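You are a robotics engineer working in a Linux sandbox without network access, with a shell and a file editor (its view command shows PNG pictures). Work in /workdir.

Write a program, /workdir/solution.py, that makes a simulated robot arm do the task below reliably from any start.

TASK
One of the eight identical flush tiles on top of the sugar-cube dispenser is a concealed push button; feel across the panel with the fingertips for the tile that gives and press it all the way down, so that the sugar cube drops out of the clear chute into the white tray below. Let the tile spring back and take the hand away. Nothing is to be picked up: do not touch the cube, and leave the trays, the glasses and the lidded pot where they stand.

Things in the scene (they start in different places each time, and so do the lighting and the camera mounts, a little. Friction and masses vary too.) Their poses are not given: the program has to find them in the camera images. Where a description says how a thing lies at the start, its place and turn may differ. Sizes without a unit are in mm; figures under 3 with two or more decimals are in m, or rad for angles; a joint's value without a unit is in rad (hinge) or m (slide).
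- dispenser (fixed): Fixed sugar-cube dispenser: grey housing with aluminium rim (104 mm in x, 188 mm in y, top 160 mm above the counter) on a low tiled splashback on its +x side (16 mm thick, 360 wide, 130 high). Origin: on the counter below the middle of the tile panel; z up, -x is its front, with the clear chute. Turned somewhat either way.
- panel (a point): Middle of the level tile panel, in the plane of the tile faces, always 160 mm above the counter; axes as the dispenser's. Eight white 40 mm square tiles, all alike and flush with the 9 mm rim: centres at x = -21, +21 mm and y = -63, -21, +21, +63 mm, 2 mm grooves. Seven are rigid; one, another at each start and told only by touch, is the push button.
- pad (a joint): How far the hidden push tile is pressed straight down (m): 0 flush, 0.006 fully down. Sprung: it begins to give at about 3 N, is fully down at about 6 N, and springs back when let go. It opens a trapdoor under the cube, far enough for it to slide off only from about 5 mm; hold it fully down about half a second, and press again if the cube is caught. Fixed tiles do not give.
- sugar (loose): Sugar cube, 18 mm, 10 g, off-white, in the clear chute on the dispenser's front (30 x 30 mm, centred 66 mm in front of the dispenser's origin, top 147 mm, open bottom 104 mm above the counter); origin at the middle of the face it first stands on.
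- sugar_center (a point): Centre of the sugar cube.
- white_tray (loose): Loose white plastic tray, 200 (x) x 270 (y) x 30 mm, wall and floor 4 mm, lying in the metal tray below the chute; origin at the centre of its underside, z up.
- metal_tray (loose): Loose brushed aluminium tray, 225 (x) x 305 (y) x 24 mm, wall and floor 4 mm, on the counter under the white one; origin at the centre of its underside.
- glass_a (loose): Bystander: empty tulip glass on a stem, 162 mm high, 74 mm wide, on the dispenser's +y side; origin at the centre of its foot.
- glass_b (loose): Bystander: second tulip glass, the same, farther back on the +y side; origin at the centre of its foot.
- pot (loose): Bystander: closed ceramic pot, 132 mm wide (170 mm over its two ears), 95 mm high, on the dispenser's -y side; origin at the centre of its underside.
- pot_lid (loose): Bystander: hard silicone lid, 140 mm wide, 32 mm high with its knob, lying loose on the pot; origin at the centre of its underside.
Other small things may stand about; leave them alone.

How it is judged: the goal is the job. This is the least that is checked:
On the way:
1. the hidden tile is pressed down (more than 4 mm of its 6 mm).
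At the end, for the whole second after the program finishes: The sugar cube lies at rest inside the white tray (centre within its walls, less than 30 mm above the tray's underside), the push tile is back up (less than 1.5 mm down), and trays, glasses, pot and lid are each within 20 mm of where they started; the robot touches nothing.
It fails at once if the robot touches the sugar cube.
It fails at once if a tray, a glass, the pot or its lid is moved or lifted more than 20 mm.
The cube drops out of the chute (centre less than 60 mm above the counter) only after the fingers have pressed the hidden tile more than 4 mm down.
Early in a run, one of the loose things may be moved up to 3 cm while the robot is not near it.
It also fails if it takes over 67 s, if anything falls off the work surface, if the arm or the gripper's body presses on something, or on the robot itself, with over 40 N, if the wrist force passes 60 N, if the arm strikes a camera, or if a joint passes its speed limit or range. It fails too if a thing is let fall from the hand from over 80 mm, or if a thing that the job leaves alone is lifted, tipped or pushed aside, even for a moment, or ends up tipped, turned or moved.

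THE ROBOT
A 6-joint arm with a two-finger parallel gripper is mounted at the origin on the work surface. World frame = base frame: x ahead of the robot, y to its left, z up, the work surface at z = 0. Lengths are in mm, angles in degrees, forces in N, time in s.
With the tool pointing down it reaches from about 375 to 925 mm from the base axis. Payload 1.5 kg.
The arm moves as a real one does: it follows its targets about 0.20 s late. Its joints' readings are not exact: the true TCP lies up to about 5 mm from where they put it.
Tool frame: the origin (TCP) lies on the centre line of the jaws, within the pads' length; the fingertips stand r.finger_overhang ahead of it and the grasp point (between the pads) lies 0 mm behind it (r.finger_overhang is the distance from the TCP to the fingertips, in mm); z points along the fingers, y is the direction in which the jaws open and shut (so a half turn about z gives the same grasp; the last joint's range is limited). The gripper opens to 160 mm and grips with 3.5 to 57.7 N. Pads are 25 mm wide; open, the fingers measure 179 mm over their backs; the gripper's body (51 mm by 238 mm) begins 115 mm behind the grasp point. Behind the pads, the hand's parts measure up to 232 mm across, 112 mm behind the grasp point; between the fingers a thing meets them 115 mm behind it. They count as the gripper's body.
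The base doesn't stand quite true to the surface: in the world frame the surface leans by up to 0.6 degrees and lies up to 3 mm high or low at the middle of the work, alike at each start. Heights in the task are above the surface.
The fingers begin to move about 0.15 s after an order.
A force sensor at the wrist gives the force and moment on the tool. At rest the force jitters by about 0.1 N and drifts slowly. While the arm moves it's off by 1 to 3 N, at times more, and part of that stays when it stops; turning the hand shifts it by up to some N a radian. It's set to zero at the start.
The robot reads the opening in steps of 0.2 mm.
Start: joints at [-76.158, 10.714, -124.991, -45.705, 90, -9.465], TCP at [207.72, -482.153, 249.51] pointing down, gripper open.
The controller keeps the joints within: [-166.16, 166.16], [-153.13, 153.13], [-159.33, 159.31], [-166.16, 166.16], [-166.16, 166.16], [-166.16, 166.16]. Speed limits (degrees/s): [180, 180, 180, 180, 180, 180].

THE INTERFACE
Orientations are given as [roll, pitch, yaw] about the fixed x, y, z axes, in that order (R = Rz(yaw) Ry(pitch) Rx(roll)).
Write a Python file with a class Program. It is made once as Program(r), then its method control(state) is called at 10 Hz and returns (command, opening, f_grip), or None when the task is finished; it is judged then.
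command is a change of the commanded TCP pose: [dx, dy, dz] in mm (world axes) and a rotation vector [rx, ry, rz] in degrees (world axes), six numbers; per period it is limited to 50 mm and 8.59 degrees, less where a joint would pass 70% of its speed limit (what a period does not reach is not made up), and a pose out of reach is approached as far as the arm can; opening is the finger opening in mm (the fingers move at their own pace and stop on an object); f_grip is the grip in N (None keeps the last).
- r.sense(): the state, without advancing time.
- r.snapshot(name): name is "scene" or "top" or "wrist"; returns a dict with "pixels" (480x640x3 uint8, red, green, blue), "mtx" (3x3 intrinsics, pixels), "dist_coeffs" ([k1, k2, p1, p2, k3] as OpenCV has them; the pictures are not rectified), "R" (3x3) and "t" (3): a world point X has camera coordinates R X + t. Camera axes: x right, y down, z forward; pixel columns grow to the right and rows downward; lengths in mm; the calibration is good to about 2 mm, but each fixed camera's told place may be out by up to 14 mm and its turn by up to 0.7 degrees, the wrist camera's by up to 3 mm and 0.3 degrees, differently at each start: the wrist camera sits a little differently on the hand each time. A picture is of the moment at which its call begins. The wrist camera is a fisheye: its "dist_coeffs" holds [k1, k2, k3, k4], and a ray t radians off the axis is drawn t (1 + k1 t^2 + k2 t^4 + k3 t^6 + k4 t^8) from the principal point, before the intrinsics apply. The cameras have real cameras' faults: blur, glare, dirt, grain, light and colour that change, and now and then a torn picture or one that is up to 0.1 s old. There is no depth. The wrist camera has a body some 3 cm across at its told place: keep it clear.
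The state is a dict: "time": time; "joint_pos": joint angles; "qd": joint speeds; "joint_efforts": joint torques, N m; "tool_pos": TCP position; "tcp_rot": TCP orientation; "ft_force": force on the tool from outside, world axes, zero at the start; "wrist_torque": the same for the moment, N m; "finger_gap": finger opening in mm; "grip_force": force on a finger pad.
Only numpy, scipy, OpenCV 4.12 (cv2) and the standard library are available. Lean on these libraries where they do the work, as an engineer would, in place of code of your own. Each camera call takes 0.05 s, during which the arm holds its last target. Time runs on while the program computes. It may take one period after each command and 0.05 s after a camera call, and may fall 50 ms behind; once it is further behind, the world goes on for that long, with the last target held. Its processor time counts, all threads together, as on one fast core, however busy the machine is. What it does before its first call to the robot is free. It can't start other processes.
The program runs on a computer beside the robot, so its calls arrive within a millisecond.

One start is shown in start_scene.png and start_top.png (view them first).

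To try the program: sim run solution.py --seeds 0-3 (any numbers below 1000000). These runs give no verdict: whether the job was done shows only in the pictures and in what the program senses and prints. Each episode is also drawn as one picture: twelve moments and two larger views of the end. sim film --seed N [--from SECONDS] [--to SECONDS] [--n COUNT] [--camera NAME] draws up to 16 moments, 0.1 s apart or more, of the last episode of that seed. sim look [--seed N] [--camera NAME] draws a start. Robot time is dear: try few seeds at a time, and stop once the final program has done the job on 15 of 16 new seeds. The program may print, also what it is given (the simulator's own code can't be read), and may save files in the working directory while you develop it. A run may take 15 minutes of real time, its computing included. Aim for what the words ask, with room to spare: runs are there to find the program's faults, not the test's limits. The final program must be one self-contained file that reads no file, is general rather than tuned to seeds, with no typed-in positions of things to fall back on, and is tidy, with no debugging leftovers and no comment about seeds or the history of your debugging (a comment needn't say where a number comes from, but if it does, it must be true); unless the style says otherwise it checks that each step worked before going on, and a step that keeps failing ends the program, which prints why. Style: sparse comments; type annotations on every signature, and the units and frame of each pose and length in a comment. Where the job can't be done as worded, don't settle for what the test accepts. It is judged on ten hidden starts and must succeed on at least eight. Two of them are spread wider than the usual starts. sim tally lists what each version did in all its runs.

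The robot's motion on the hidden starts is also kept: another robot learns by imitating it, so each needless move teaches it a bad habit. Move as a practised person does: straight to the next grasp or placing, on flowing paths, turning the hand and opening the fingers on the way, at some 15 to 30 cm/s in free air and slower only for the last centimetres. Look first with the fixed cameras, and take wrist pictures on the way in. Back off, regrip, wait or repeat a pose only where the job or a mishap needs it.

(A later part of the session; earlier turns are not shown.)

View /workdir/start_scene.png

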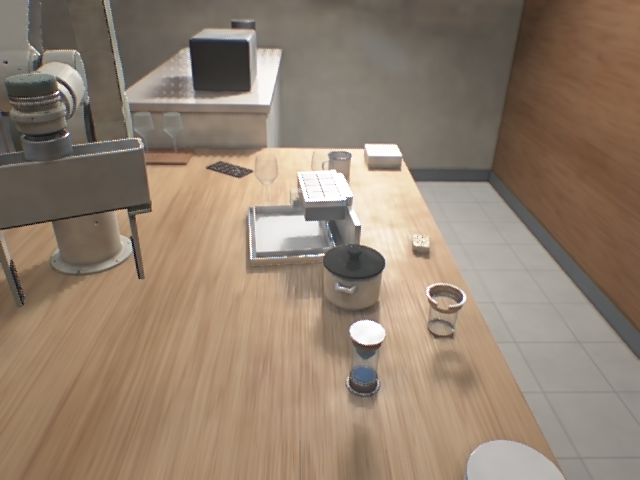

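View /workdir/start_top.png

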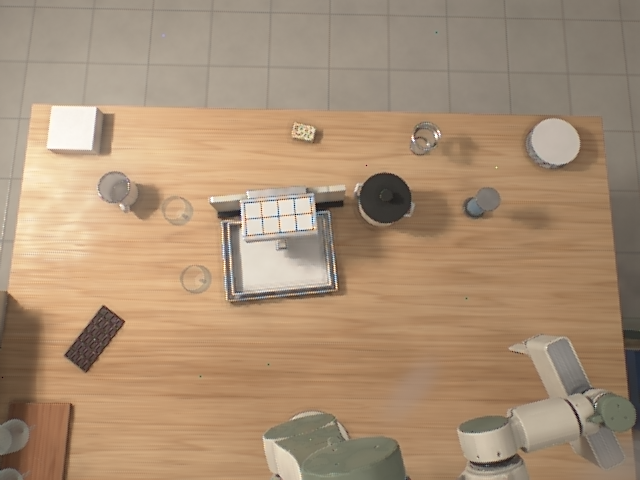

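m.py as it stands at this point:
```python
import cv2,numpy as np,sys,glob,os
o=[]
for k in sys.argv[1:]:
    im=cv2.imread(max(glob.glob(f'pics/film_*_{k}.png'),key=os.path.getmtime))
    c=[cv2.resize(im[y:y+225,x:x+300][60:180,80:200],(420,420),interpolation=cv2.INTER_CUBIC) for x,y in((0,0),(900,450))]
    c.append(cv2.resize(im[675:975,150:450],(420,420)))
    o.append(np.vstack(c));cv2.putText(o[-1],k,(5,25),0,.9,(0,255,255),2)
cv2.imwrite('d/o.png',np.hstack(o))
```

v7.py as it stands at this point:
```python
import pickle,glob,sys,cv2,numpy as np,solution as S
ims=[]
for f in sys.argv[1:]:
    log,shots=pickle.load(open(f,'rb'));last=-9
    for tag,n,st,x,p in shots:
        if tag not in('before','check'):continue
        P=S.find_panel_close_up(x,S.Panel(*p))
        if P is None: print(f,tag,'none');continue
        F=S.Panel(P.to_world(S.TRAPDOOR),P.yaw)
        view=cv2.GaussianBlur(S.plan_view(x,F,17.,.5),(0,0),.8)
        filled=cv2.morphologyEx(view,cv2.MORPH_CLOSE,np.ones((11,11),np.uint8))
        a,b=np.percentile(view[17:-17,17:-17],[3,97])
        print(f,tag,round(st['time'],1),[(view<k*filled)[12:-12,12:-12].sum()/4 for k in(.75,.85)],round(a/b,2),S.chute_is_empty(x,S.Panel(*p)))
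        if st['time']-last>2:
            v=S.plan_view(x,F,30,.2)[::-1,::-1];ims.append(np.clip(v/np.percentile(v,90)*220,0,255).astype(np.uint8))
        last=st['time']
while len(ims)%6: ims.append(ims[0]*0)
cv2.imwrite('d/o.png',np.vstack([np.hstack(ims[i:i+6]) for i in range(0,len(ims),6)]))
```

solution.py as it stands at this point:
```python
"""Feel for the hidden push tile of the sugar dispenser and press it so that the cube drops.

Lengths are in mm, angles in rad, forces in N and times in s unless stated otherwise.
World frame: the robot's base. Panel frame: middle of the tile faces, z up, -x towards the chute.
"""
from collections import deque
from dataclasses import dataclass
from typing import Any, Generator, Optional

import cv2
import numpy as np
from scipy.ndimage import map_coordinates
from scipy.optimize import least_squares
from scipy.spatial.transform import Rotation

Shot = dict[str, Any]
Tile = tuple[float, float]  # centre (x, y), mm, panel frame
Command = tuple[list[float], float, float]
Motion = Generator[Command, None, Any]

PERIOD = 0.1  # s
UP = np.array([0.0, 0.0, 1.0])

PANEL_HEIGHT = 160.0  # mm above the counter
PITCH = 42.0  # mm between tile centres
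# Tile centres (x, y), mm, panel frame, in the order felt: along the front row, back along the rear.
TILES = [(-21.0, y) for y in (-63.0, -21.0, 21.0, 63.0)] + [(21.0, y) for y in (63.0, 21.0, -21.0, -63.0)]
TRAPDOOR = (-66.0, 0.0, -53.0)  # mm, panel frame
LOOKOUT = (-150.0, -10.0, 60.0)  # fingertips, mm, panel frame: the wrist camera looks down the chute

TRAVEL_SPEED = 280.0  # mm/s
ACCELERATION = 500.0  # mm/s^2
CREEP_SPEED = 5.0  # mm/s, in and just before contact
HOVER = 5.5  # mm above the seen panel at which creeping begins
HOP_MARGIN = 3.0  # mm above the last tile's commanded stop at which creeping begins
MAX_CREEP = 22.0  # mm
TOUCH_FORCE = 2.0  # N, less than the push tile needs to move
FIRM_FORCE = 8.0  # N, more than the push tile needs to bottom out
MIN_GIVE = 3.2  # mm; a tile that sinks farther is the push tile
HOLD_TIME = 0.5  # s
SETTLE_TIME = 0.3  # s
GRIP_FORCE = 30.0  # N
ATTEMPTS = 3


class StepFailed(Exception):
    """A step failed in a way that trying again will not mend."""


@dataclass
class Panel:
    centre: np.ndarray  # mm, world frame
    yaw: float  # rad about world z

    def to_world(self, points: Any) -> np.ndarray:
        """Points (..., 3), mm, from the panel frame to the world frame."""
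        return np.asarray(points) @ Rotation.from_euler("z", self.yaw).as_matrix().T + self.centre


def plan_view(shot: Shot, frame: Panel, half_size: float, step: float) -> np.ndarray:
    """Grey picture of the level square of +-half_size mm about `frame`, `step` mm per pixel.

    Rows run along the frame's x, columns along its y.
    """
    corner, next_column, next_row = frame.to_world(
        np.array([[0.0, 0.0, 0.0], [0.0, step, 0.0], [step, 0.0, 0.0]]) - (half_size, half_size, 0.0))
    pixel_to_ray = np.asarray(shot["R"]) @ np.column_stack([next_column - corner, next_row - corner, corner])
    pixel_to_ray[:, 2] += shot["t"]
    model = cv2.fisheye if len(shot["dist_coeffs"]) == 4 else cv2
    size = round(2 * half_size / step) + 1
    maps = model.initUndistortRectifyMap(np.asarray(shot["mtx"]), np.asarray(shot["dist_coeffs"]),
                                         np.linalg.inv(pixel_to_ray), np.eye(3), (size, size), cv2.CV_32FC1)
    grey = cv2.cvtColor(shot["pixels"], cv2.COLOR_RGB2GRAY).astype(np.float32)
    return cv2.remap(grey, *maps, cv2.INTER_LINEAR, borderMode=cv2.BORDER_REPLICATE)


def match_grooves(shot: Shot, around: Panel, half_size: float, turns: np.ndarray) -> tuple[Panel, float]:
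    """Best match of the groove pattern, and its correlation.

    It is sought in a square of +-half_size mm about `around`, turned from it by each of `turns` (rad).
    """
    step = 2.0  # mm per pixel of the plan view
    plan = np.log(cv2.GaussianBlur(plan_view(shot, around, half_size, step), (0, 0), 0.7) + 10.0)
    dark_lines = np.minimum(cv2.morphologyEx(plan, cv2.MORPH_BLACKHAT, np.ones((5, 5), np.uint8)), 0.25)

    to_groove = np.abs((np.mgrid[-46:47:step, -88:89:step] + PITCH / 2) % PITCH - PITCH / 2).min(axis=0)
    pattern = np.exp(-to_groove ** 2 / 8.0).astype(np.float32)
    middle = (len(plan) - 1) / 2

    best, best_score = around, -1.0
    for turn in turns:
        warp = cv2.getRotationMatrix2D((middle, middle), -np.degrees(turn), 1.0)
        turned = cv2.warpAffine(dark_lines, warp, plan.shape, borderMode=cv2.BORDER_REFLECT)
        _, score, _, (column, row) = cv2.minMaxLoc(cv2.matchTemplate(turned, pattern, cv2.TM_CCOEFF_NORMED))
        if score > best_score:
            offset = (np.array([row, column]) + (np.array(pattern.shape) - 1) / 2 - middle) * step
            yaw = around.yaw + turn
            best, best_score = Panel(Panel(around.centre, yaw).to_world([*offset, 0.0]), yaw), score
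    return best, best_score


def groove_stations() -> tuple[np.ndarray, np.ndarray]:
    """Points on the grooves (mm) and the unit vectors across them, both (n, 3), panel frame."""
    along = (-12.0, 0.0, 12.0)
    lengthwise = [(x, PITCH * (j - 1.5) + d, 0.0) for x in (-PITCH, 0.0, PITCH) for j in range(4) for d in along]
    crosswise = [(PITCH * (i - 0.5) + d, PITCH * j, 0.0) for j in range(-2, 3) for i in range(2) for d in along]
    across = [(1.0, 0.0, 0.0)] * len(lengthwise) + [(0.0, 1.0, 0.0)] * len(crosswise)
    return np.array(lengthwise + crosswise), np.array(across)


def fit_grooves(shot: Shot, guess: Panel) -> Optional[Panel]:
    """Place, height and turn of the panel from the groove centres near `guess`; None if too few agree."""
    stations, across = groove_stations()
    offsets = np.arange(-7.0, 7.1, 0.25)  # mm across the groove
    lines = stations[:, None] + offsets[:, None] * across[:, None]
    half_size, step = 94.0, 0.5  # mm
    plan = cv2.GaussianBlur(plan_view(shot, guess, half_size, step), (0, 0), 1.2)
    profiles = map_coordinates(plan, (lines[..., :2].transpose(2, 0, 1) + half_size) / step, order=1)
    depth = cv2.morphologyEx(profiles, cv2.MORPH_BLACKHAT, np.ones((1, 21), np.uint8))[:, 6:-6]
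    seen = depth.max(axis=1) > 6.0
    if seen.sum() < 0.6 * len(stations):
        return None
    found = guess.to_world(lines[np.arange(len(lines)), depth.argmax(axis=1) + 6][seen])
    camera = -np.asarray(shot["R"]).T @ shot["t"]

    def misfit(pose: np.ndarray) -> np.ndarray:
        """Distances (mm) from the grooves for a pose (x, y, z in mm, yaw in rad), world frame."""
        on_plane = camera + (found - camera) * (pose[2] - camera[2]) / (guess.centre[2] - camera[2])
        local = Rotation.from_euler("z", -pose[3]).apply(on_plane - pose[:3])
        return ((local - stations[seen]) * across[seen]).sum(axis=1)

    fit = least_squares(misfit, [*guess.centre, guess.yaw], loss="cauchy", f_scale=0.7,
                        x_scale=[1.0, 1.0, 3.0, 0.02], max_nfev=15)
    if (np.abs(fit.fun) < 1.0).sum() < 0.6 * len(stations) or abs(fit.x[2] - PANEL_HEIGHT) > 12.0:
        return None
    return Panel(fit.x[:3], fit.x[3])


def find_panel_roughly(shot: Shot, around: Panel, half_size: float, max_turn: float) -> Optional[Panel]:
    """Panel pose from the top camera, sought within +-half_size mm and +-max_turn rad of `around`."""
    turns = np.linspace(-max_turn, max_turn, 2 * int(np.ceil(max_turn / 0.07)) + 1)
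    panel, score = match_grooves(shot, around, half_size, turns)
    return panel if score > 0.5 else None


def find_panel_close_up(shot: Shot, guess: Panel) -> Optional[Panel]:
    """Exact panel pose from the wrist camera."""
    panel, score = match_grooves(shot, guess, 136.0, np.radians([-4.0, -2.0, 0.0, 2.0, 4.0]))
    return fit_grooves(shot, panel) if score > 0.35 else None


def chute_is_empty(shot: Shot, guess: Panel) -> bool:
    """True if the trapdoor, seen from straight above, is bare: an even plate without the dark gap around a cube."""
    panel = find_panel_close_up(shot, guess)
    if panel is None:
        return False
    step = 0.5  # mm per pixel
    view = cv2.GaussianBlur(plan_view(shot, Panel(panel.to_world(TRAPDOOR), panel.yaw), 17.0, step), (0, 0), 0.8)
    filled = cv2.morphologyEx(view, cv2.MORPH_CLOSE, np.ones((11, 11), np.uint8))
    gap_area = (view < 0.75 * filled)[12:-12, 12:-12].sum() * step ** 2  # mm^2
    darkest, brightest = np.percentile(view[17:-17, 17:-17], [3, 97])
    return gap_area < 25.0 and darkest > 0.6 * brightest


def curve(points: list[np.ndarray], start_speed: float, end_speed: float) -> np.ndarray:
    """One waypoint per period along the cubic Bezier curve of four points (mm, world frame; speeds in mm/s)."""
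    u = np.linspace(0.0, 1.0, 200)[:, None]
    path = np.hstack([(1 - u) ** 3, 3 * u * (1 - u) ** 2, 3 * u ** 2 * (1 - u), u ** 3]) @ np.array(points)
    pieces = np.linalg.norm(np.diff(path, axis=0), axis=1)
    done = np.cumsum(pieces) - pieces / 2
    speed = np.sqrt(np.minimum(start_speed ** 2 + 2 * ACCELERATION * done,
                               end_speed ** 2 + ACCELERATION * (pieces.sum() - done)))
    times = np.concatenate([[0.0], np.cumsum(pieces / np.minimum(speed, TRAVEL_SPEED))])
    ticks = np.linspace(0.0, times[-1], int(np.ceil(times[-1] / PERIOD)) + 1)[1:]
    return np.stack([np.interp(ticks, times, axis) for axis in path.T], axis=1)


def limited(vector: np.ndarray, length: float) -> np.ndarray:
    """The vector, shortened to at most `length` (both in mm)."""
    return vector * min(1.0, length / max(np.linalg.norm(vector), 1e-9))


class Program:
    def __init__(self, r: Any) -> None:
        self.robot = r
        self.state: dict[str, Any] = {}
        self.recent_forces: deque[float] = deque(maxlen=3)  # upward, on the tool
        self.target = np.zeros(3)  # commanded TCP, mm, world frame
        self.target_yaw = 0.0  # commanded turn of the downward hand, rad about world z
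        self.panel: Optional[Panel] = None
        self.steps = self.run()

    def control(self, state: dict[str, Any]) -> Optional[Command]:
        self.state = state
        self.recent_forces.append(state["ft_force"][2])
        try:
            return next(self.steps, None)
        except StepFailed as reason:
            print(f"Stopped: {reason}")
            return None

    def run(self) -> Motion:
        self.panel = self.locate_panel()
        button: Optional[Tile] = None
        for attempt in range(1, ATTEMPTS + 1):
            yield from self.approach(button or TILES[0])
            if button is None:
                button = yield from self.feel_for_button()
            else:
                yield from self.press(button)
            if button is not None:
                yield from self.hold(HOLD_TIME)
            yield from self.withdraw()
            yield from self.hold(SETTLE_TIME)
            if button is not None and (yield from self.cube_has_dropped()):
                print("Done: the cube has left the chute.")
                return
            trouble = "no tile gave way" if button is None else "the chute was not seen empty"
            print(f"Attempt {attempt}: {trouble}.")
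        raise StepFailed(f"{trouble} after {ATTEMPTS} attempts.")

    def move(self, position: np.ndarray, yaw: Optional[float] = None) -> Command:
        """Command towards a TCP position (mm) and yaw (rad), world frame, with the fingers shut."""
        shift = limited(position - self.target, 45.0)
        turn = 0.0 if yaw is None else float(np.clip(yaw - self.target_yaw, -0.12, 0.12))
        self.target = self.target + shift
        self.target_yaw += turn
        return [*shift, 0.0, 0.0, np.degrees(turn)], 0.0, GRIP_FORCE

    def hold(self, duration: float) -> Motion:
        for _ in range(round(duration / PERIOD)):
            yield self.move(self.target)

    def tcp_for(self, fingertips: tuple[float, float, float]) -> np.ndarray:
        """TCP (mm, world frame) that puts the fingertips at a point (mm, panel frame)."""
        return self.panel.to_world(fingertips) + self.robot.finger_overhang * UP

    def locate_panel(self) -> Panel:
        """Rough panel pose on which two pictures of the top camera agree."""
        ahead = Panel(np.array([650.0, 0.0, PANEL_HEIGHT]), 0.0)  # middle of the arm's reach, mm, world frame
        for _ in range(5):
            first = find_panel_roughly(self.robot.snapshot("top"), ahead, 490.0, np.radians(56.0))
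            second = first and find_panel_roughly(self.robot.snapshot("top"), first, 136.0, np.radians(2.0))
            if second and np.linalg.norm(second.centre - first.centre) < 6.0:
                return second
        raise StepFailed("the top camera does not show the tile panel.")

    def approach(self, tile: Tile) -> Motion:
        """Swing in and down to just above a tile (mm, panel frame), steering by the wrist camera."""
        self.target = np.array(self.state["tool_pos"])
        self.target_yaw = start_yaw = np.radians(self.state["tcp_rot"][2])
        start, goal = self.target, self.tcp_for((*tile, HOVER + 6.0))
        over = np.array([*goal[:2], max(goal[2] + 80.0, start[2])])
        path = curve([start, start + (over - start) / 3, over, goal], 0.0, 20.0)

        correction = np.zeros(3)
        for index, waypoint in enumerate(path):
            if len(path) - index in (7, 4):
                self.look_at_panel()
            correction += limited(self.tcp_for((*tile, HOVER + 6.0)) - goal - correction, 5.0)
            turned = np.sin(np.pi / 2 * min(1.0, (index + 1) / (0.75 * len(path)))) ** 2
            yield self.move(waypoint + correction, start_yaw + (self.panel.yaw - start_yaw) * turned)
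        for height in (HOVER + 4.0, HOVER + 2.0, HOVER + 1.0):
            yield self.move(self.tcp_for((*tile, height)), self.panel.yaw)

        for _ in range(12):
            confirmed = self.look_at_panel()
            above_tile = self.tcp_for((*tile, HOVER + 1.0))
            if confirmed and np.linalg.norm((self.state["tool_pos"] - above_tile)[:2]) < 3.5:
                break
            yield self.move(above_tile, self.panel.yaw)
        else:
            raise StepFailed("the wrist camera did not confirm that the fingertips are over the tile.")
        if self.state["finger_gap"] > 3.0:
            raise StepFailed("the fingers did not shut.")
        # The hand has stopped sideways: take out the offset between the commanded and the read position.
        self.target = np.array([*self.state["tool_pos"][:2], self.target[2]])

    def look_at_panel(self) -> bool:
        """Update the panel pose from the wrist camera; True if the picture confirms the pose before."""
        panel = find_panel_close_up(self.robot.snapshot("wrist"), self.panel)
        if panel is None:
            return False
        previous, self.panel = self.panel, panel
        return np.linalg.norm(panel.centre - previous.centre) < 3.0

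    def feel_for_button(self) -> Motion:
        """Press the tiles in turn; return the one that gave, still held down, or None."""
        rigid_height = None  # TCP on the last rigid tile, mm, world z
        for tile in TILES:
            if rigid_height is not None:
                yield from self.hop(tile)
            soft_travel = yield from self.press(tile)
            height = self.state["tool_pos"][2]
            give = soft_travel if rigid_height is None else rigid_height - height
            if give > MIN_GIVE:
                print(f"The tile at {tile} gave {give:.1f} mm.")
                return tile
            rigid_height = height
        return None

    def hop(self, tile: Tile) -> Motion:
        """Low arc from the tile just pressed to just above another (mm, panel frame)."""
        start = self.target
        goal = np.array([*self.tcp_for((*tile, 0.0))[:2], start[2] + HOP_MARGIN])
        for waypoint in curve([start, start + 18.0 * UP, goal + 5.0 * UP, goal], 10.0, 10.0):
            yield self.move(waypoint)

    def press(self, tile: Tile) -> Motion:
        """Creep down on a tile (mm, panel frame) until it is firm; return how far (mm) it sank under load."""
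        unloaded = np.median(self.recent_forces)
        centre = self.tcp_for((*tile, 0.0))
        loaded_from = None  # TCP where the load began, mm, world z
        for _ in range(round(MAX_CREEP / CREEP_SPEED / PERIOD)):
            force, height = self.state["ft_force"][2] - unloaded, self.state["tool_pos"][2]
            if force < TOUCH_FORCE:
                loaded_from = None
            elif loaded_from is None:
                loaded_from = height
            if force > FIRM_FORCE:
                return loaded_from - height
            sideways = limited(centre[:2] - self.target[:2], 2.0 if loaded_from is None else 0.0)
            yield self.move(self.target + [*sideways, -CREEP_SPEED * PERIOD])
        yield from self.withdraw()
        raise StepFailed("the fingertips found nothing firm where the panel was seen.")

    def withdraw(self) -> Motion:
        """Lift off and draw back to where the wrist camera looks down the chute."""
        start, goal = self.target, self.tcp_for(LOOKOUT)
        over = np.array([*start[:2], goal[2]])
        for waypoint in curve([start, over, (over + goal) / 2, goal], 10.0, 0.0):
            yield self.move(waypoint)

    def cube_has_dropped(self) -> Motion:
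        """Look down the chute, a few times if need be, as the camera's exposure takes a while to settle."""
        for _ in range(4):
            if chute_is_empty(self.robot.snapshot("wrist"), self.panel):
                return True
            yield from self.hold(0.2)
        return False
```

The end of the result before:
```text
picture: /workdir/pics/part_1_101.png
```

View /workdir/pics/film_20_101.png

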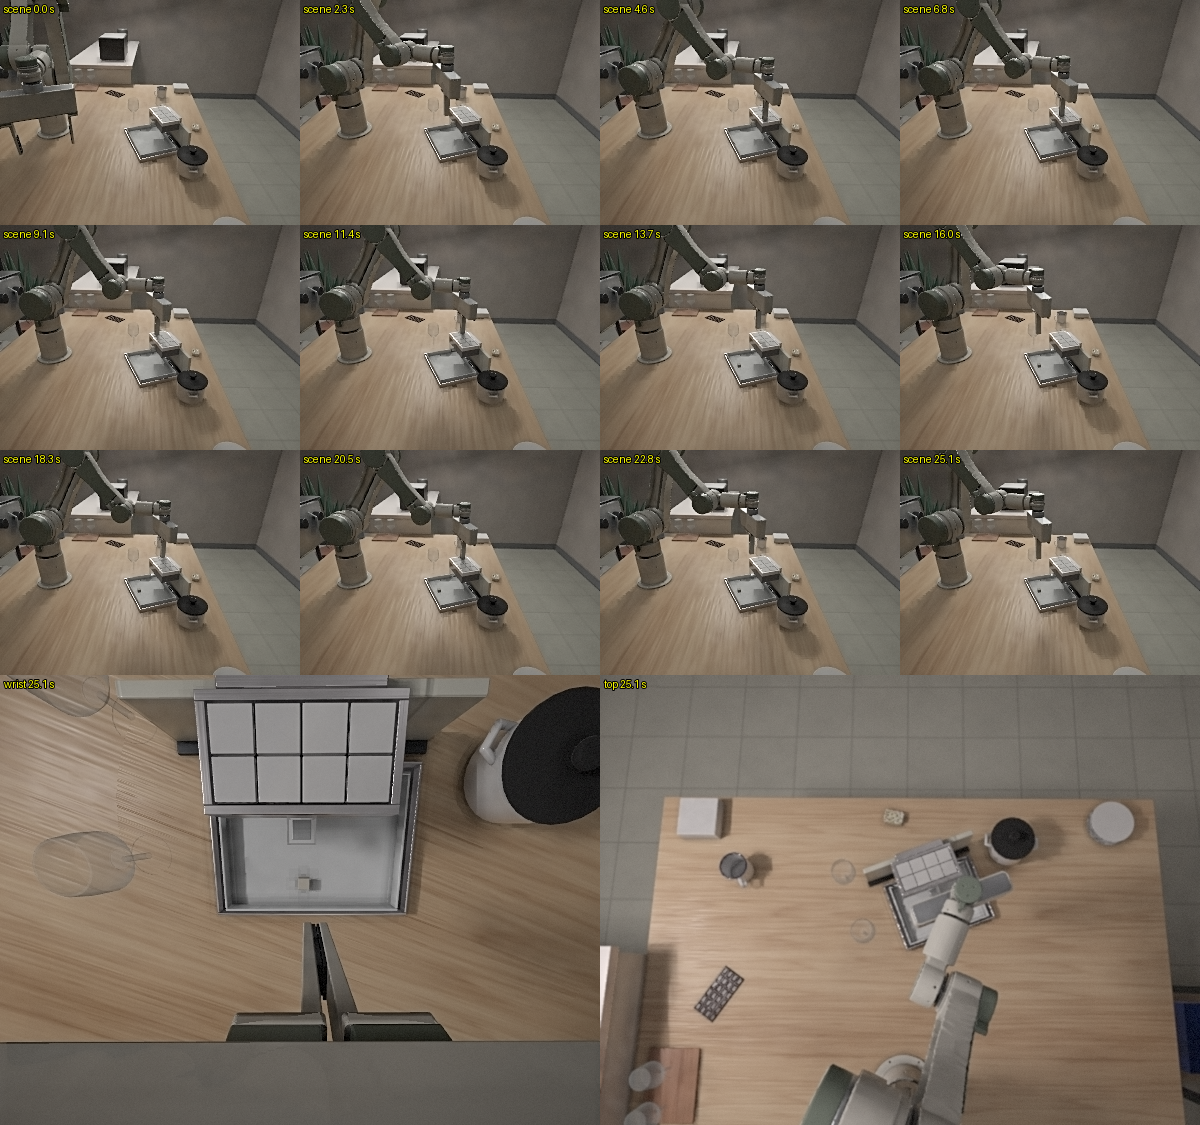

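```bash
cd /workdir; mv d/r_* d/a; python3 mk.py; sim run dbg.py --seeds 101-101; python3 v7.py d/r_*; python3 - <<'E'
import pickle,glob,cv2,numpy as np
log,shots=pickle.load(open(glob.glob('d/r_*')[0],'rb'))
l=[x['pixels'][...,::-1] for t,n,st,x,p in shots if t in('check','end')]
o=cv2.imread('d/o.png');a=np.hstack((l*3)[:3])[:,:o.shape[1]]
cv2.imwrite('d/o.png',np.vstack([o,a]))
E
```

View /workdir/d/o.png

```text
seed 101: ran (25.15 s, 0.15 s of it while the program computed)
  peaks (forces smoothed over 0.04 s; joint_speed as a share of its limit): {'wrist_N': 20.54, 'joint_speed': 0.18}
  printed:
      (-21.0, -63.0) t=5.6 dur=2.0 soft=0.0 z-vis=-0.1
      (-21.0, -21.0) t=7.1 dur=0.7 soft=0.0 z-vis=-0.4
      (-21.0, 21.0) t=8.5 dur=0.6 soft=0.0 z-vis=-0.7
      (-21.0, 63.0) t=9.9 dur=0.6 soft=0.0 z-vis=-0.9
      (21.0, 63.0) t=12.5 dur=1.8 soft=6.1 z-vis=-7.0
    The tile at (21.0, 63.0) gave 6.0 mm.
    Attempt 1: the chute was not seen empty.
      (21.0, 63.0) t=21.4 dur=3.5 soft=5.9 z-vis=-8.8
    Done: the cube has left the chute.
    d/r_1799218371_652_-64.pkl
seed 101 drawn, picture: /workdir/pics/film_21_101.png
1 run
d/r_1799218371_652_-64.pkl check 14.9 [np.float64(13.5), np.float64(55.75)] 0.56 False
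d/r_1799218371_652_-64.pkl check 15.2 [np.float64(14.5), np.float64(58.0)] 0.58 False
d/r_1799218371_652_-64.pkl check 15.4 [np.float64(13.75), np.float64(55.25)] 0.58 False
d/r_1799218371_652_-64.pkl check 15.7 [np.float64(15.25), np.float64(51.75)] 0.57 False
d/r_1799218371_652_-64.pkl check 23.8 [np.float64(0.0), np.float64(30.5)] 0.62 True
```

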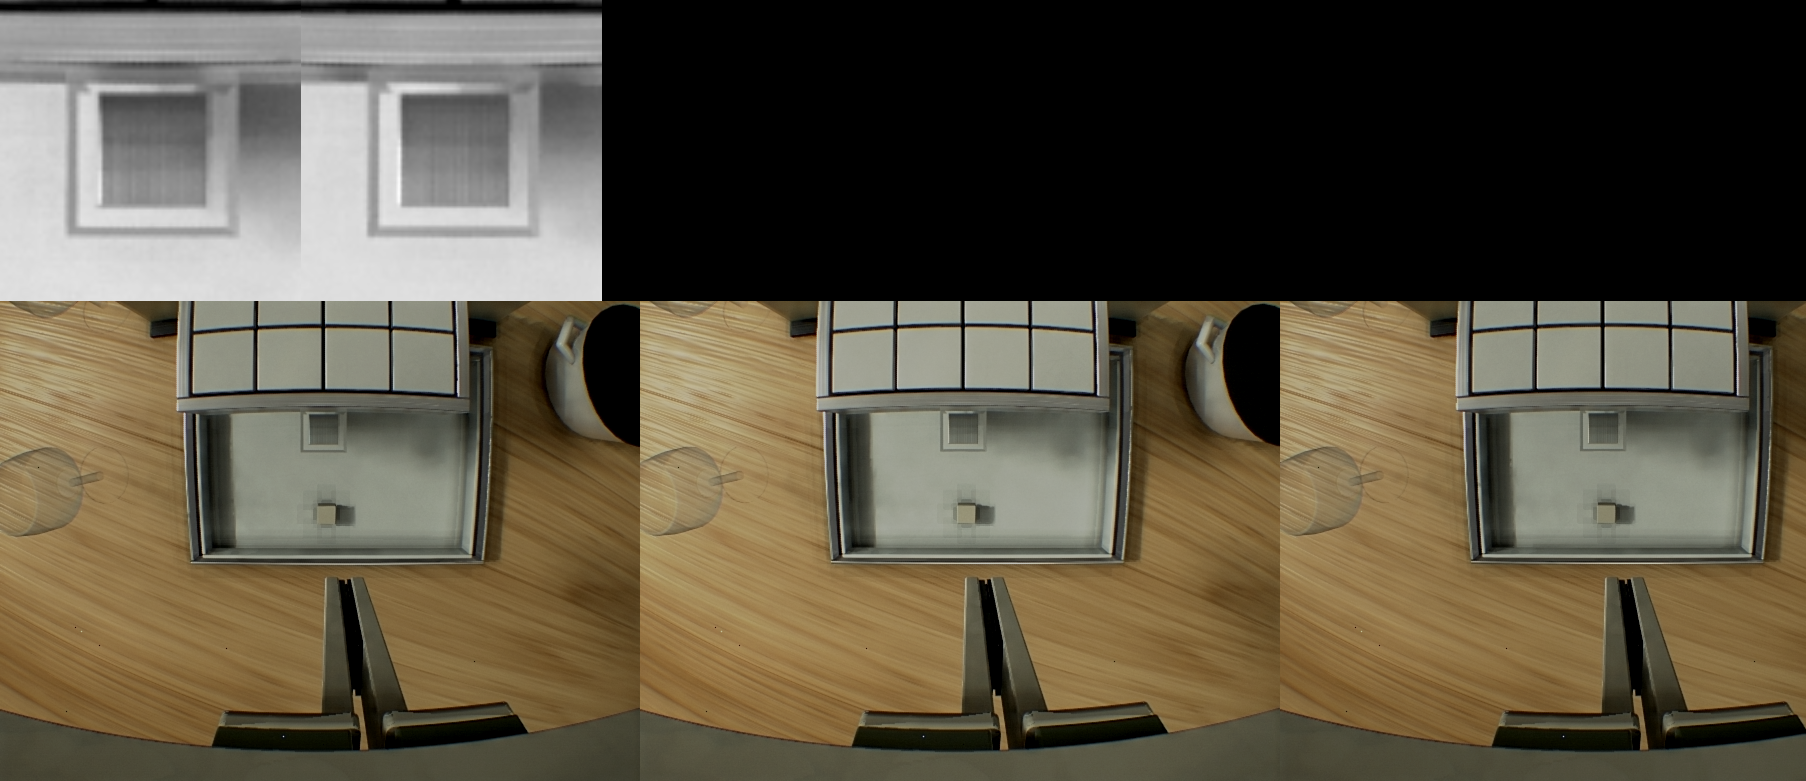

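```bash
cd /workdir; mv d/r_* d/a; python3 - <<'E'
s=open('solution.py').read()
def rep(a,b):
    global s
    assert s.count(a)==1,a
    s=s.replace(a,b)
i=s.index("    filled = cv2.morph");j=s.index("def curve")
s=s[:i]+'''    filled = cv2.morphologyEx(view, cv2.MORPH_CLOSE, np.ones((11, 11), np.uint8))
    in_gap = (view < 0.72 * filled)[12:-12, 12:-12]
    window = np.ones((5, 5), np.uint8)
    on_edge = (cv2.erode(view, window) < 0.65 * cv2.dilate(view, window))[20:-20, 20:-20]
    return (in_gap.sum() + on_edge.sum()) * step ** 2 < 40.0  # mm^2


'''+s[j:]
rep("is bare: an even plate without the dark gap around a cube.","is bare: no dark gap around a cube, no edge across it.")
rep("(-150.0, -10.0, 60.0)","(-145.0, -10.0, 70.0)")
open('solution.py','w').write(s)
v=open('v7.py').read()
v=v.replace("[(view<k*filled)[12:-12,12:-12].sum()/4 for k in(.75,.85)],round(a/b,2)","(view<.72*filled)[12:-12,12:-12].sum()/4,(cv2.erode(view,np.ones((5,5)))<.65*cv2.dilate(view,np.ones((5,5))))[20:-20,20:-20].sum()/4")
open('v7.py','w').write(v)
E
python3 v7.py d/a/r_*; sim run solution.py --seeds 200-203; python3 m.py 200 201 202 203
```

View /workdir/d/o.png

```text
d/a/r_1799218021_563_-25.pkl before 3.1 103.75 0.0 False
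d/a/r_1799218021_563_-25.pkl before 3.9 106.75 0.0 False
d/a/r_1799218021_563_-25.pkl check 10.7 0.0 0.0 True
d/a/r_1799218025_643_-65.pkl before 3.3 113.25 0.0 False
d/a/r_1799218025_643_-65.pkl before 4.0 114.5 0.0 False
d/a/r_1799218025_643_-65.pkl check 14.7 0.0 0.0 True
d/a/r_1799218029_610_-191.pkl before 2.8 114.25 0.0 False
d/a/r_1799218029_610_-191.pkl before 3.5 118.0 0.0 False
d/a/r_1799218029_610_-191.pkl check 19.6 0.0 0.0 True
d/a/r_1799218030_594_-1.pkl before 3.3 100.75 0.0 False
d/a/r_1799218030_594_-1.pkl before 4.0 113.75 0.0 False
d/a/r_1799218030_594_-1.pkl check 20.1 0.0 0.0 True
d/a/r_1799218210_563_-25.pkl check 7.2 97.25 0.0 False
d/a/r_1799218210_563_-25.pkl check 7.4 108.75 0.0 False
d/a/r_1799218210_563_-25.pkl check 7.7 104.5 0.0 False
d/a/r_1799218210_563_-25.pkl check 7.9 118.5 0.0 False
d/a/r_1799218210_563_-25.pkl check 14.7 0.0 0.0 True
d/a/r_1799218223_563_-25.pkl check 7.3 0.0 0.0 True
d/a/r_1799218371_652_-64.pkl check 14.9 3.25 0.0 True
d/a/r_1799218371_652_-64.pkl check 15.2 1.75 0.0 True
d/a/r_1799218371_652_-64.pkl check 15.4 3.5 0.0 True
d/a/r_1799218371_652_-64.pkl check 15.7 2.25 0.0 True
d/a/r_1799218371_652_-64.pkl check 23.8 0.0 0.0 True
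seed 200: ran (12.62 s, 0.23 s of it while the program computed)
  peaks (forces smoothed over 0.04 s; joint_speed as a share of its limit): {'wrist_N': 26.2, 'joint_speed': 0.2}
  printed:
    The tile at (-21.0, 21.0) gave 6.3 mm.
    Done: the cube has left the chute.
seed 201: ran (12.82 s, 0.12 s of it while the program computed)
  peaks (forces smoothed over 0.04 s; joint_speed as a share of its limit): {'wrist_N': 18.29, 'joint_speed': 0.18}
  printed:
    The tile at (-21.0, 21.0) gave 6.3 mm.
    Done: the cube has left the chute.
seed 202: ran (11.32 s, 0.22 s of it while the program computed)
  peaks (forces smoothed over 0.04 s; joint_speed as a share of its limit): {'wrist_N': 22.93, 'joint_speed': 0.18}
  printed:
    The tile at (-21.0, -21.0) gave 6.3 mm.
    Done: the cube has left the chute.
seed 203: ran (18.9 s, 0.2 s of it while the program computed)
  peaks (forces smoothed over 0.04 s; joint_speed as a share of its limit): {'wrist_N': 27.44, 'joint_speed': 0.2}
  printed:
    The tile at (21.0, -63.0) gave 5.8 mm.
    Done: the cube has left the chute.
seed 200 drawn, picture: /workdir/pics/film_25_200.png
seed 201 drawn, picture: /workdir/pics/film_25_201.png
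seed 202 drawn, picture: /workdir/pics/film_25_202.png
seed 203 drawn, picture: /workdir/pics/film_25_203.png
4 run
```

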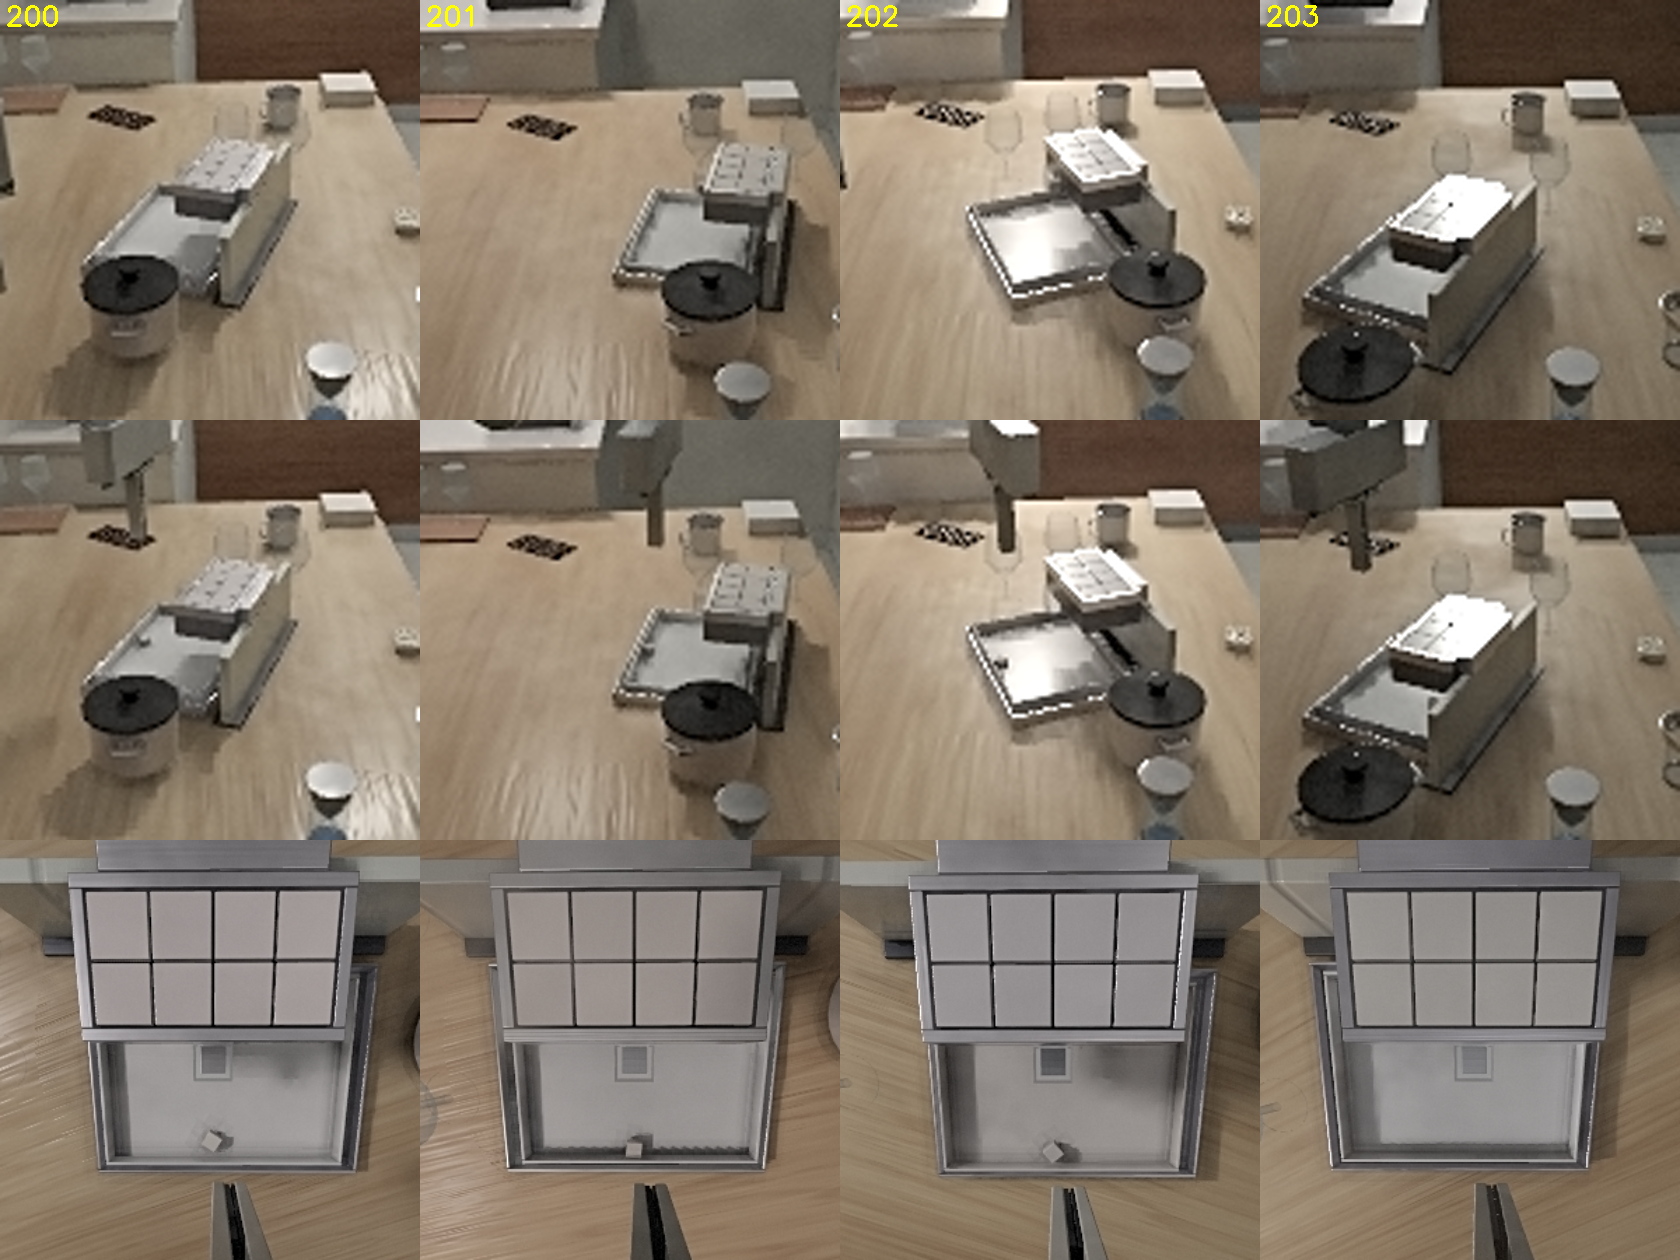

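```bash
cd /workdir; sim film --seed 203 --from 14.4 --to 15.9 --n 12 --camera scene; sim run solution.py --seeds 204-207; python3 m.py 204 205 206 207; python3 - <<'E'
import cv2,glob,os,numpy as np
im=cv2.imread(max(glob.glob('pics/part_*_203.png'),key=os.path.getmtime))
t=[cv2.resize(im[y:y+225,x:x+300][105:165,90:160],None,fx=6,fy=6,interpolation=cv2.INTER_CUBIC) for y in(0,225,450) for x in(0,300,600,900)]
cv2.imwrite('d/p.png',np.vstack([np.hstack(t[i:i+4]) for i in(0,4,8)]))
E
```

View /workdir/d/p.png

View /workdir/d/o.png

```text
picture: /workdir/pics/part_2_203.png
seed 204: ran (16.22 s, 0.12 s of it while the program computed)
  peaks (forces smoothed over 0.04 s; joint_speed as a share of its limit): {'wrist_N': 19.15, 'joint_speed': 0.19}
  printed:
    The tile at (21.0, 63.0) gave 6.1 mm.
    Done: the cube has left the chute.
seed 205: ran (12.77 s, 0.27 s of it while the program computed)
  peaks (forces smoothed over 0.04 s; joint_speed as a share of its limit): {'wrist_N': 21.74, 'joint_speed': 0.19}
  printed:
    The tile at (-21.0, 21.0) gave 6.3 mm.
    Done: the cube has left the chute.
seed 206: ran (18.34 s, 0.24 s of it while the program computed)
  peaks (forces smoothed over 0.04 s; joint_speed as a share of its limit): {'wrist_N': 20.46, 'joint_speed': 0.19}
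  printed:
    The tile at (21.0, -21.0) gave 5.7 mm.
    Done: the cube has left the chute.
seed 207: ran (18.94 s, 0.24 s of it while the program computed)
  peaks (forces smoothed over 0.04 s; joint_speed as a share of its limit): {'wrist_N': 23.09, 'joint_speed': 0.19}
  printed:
    The tile at (21.0, -21.0) gave 5.6 mm.
    Done: the cube has left the chute.
seed 204 drawn, picture: /workdir/pics/film_29_204.png
seed 205 drawn, picture: /workdir/pics/film_29_205.png
seed 206 drawn, picture: /workdir/pics/film_29_206.png
seed 207 drawn, picture: /workdir/pics/film_29_207.png
4 run
```

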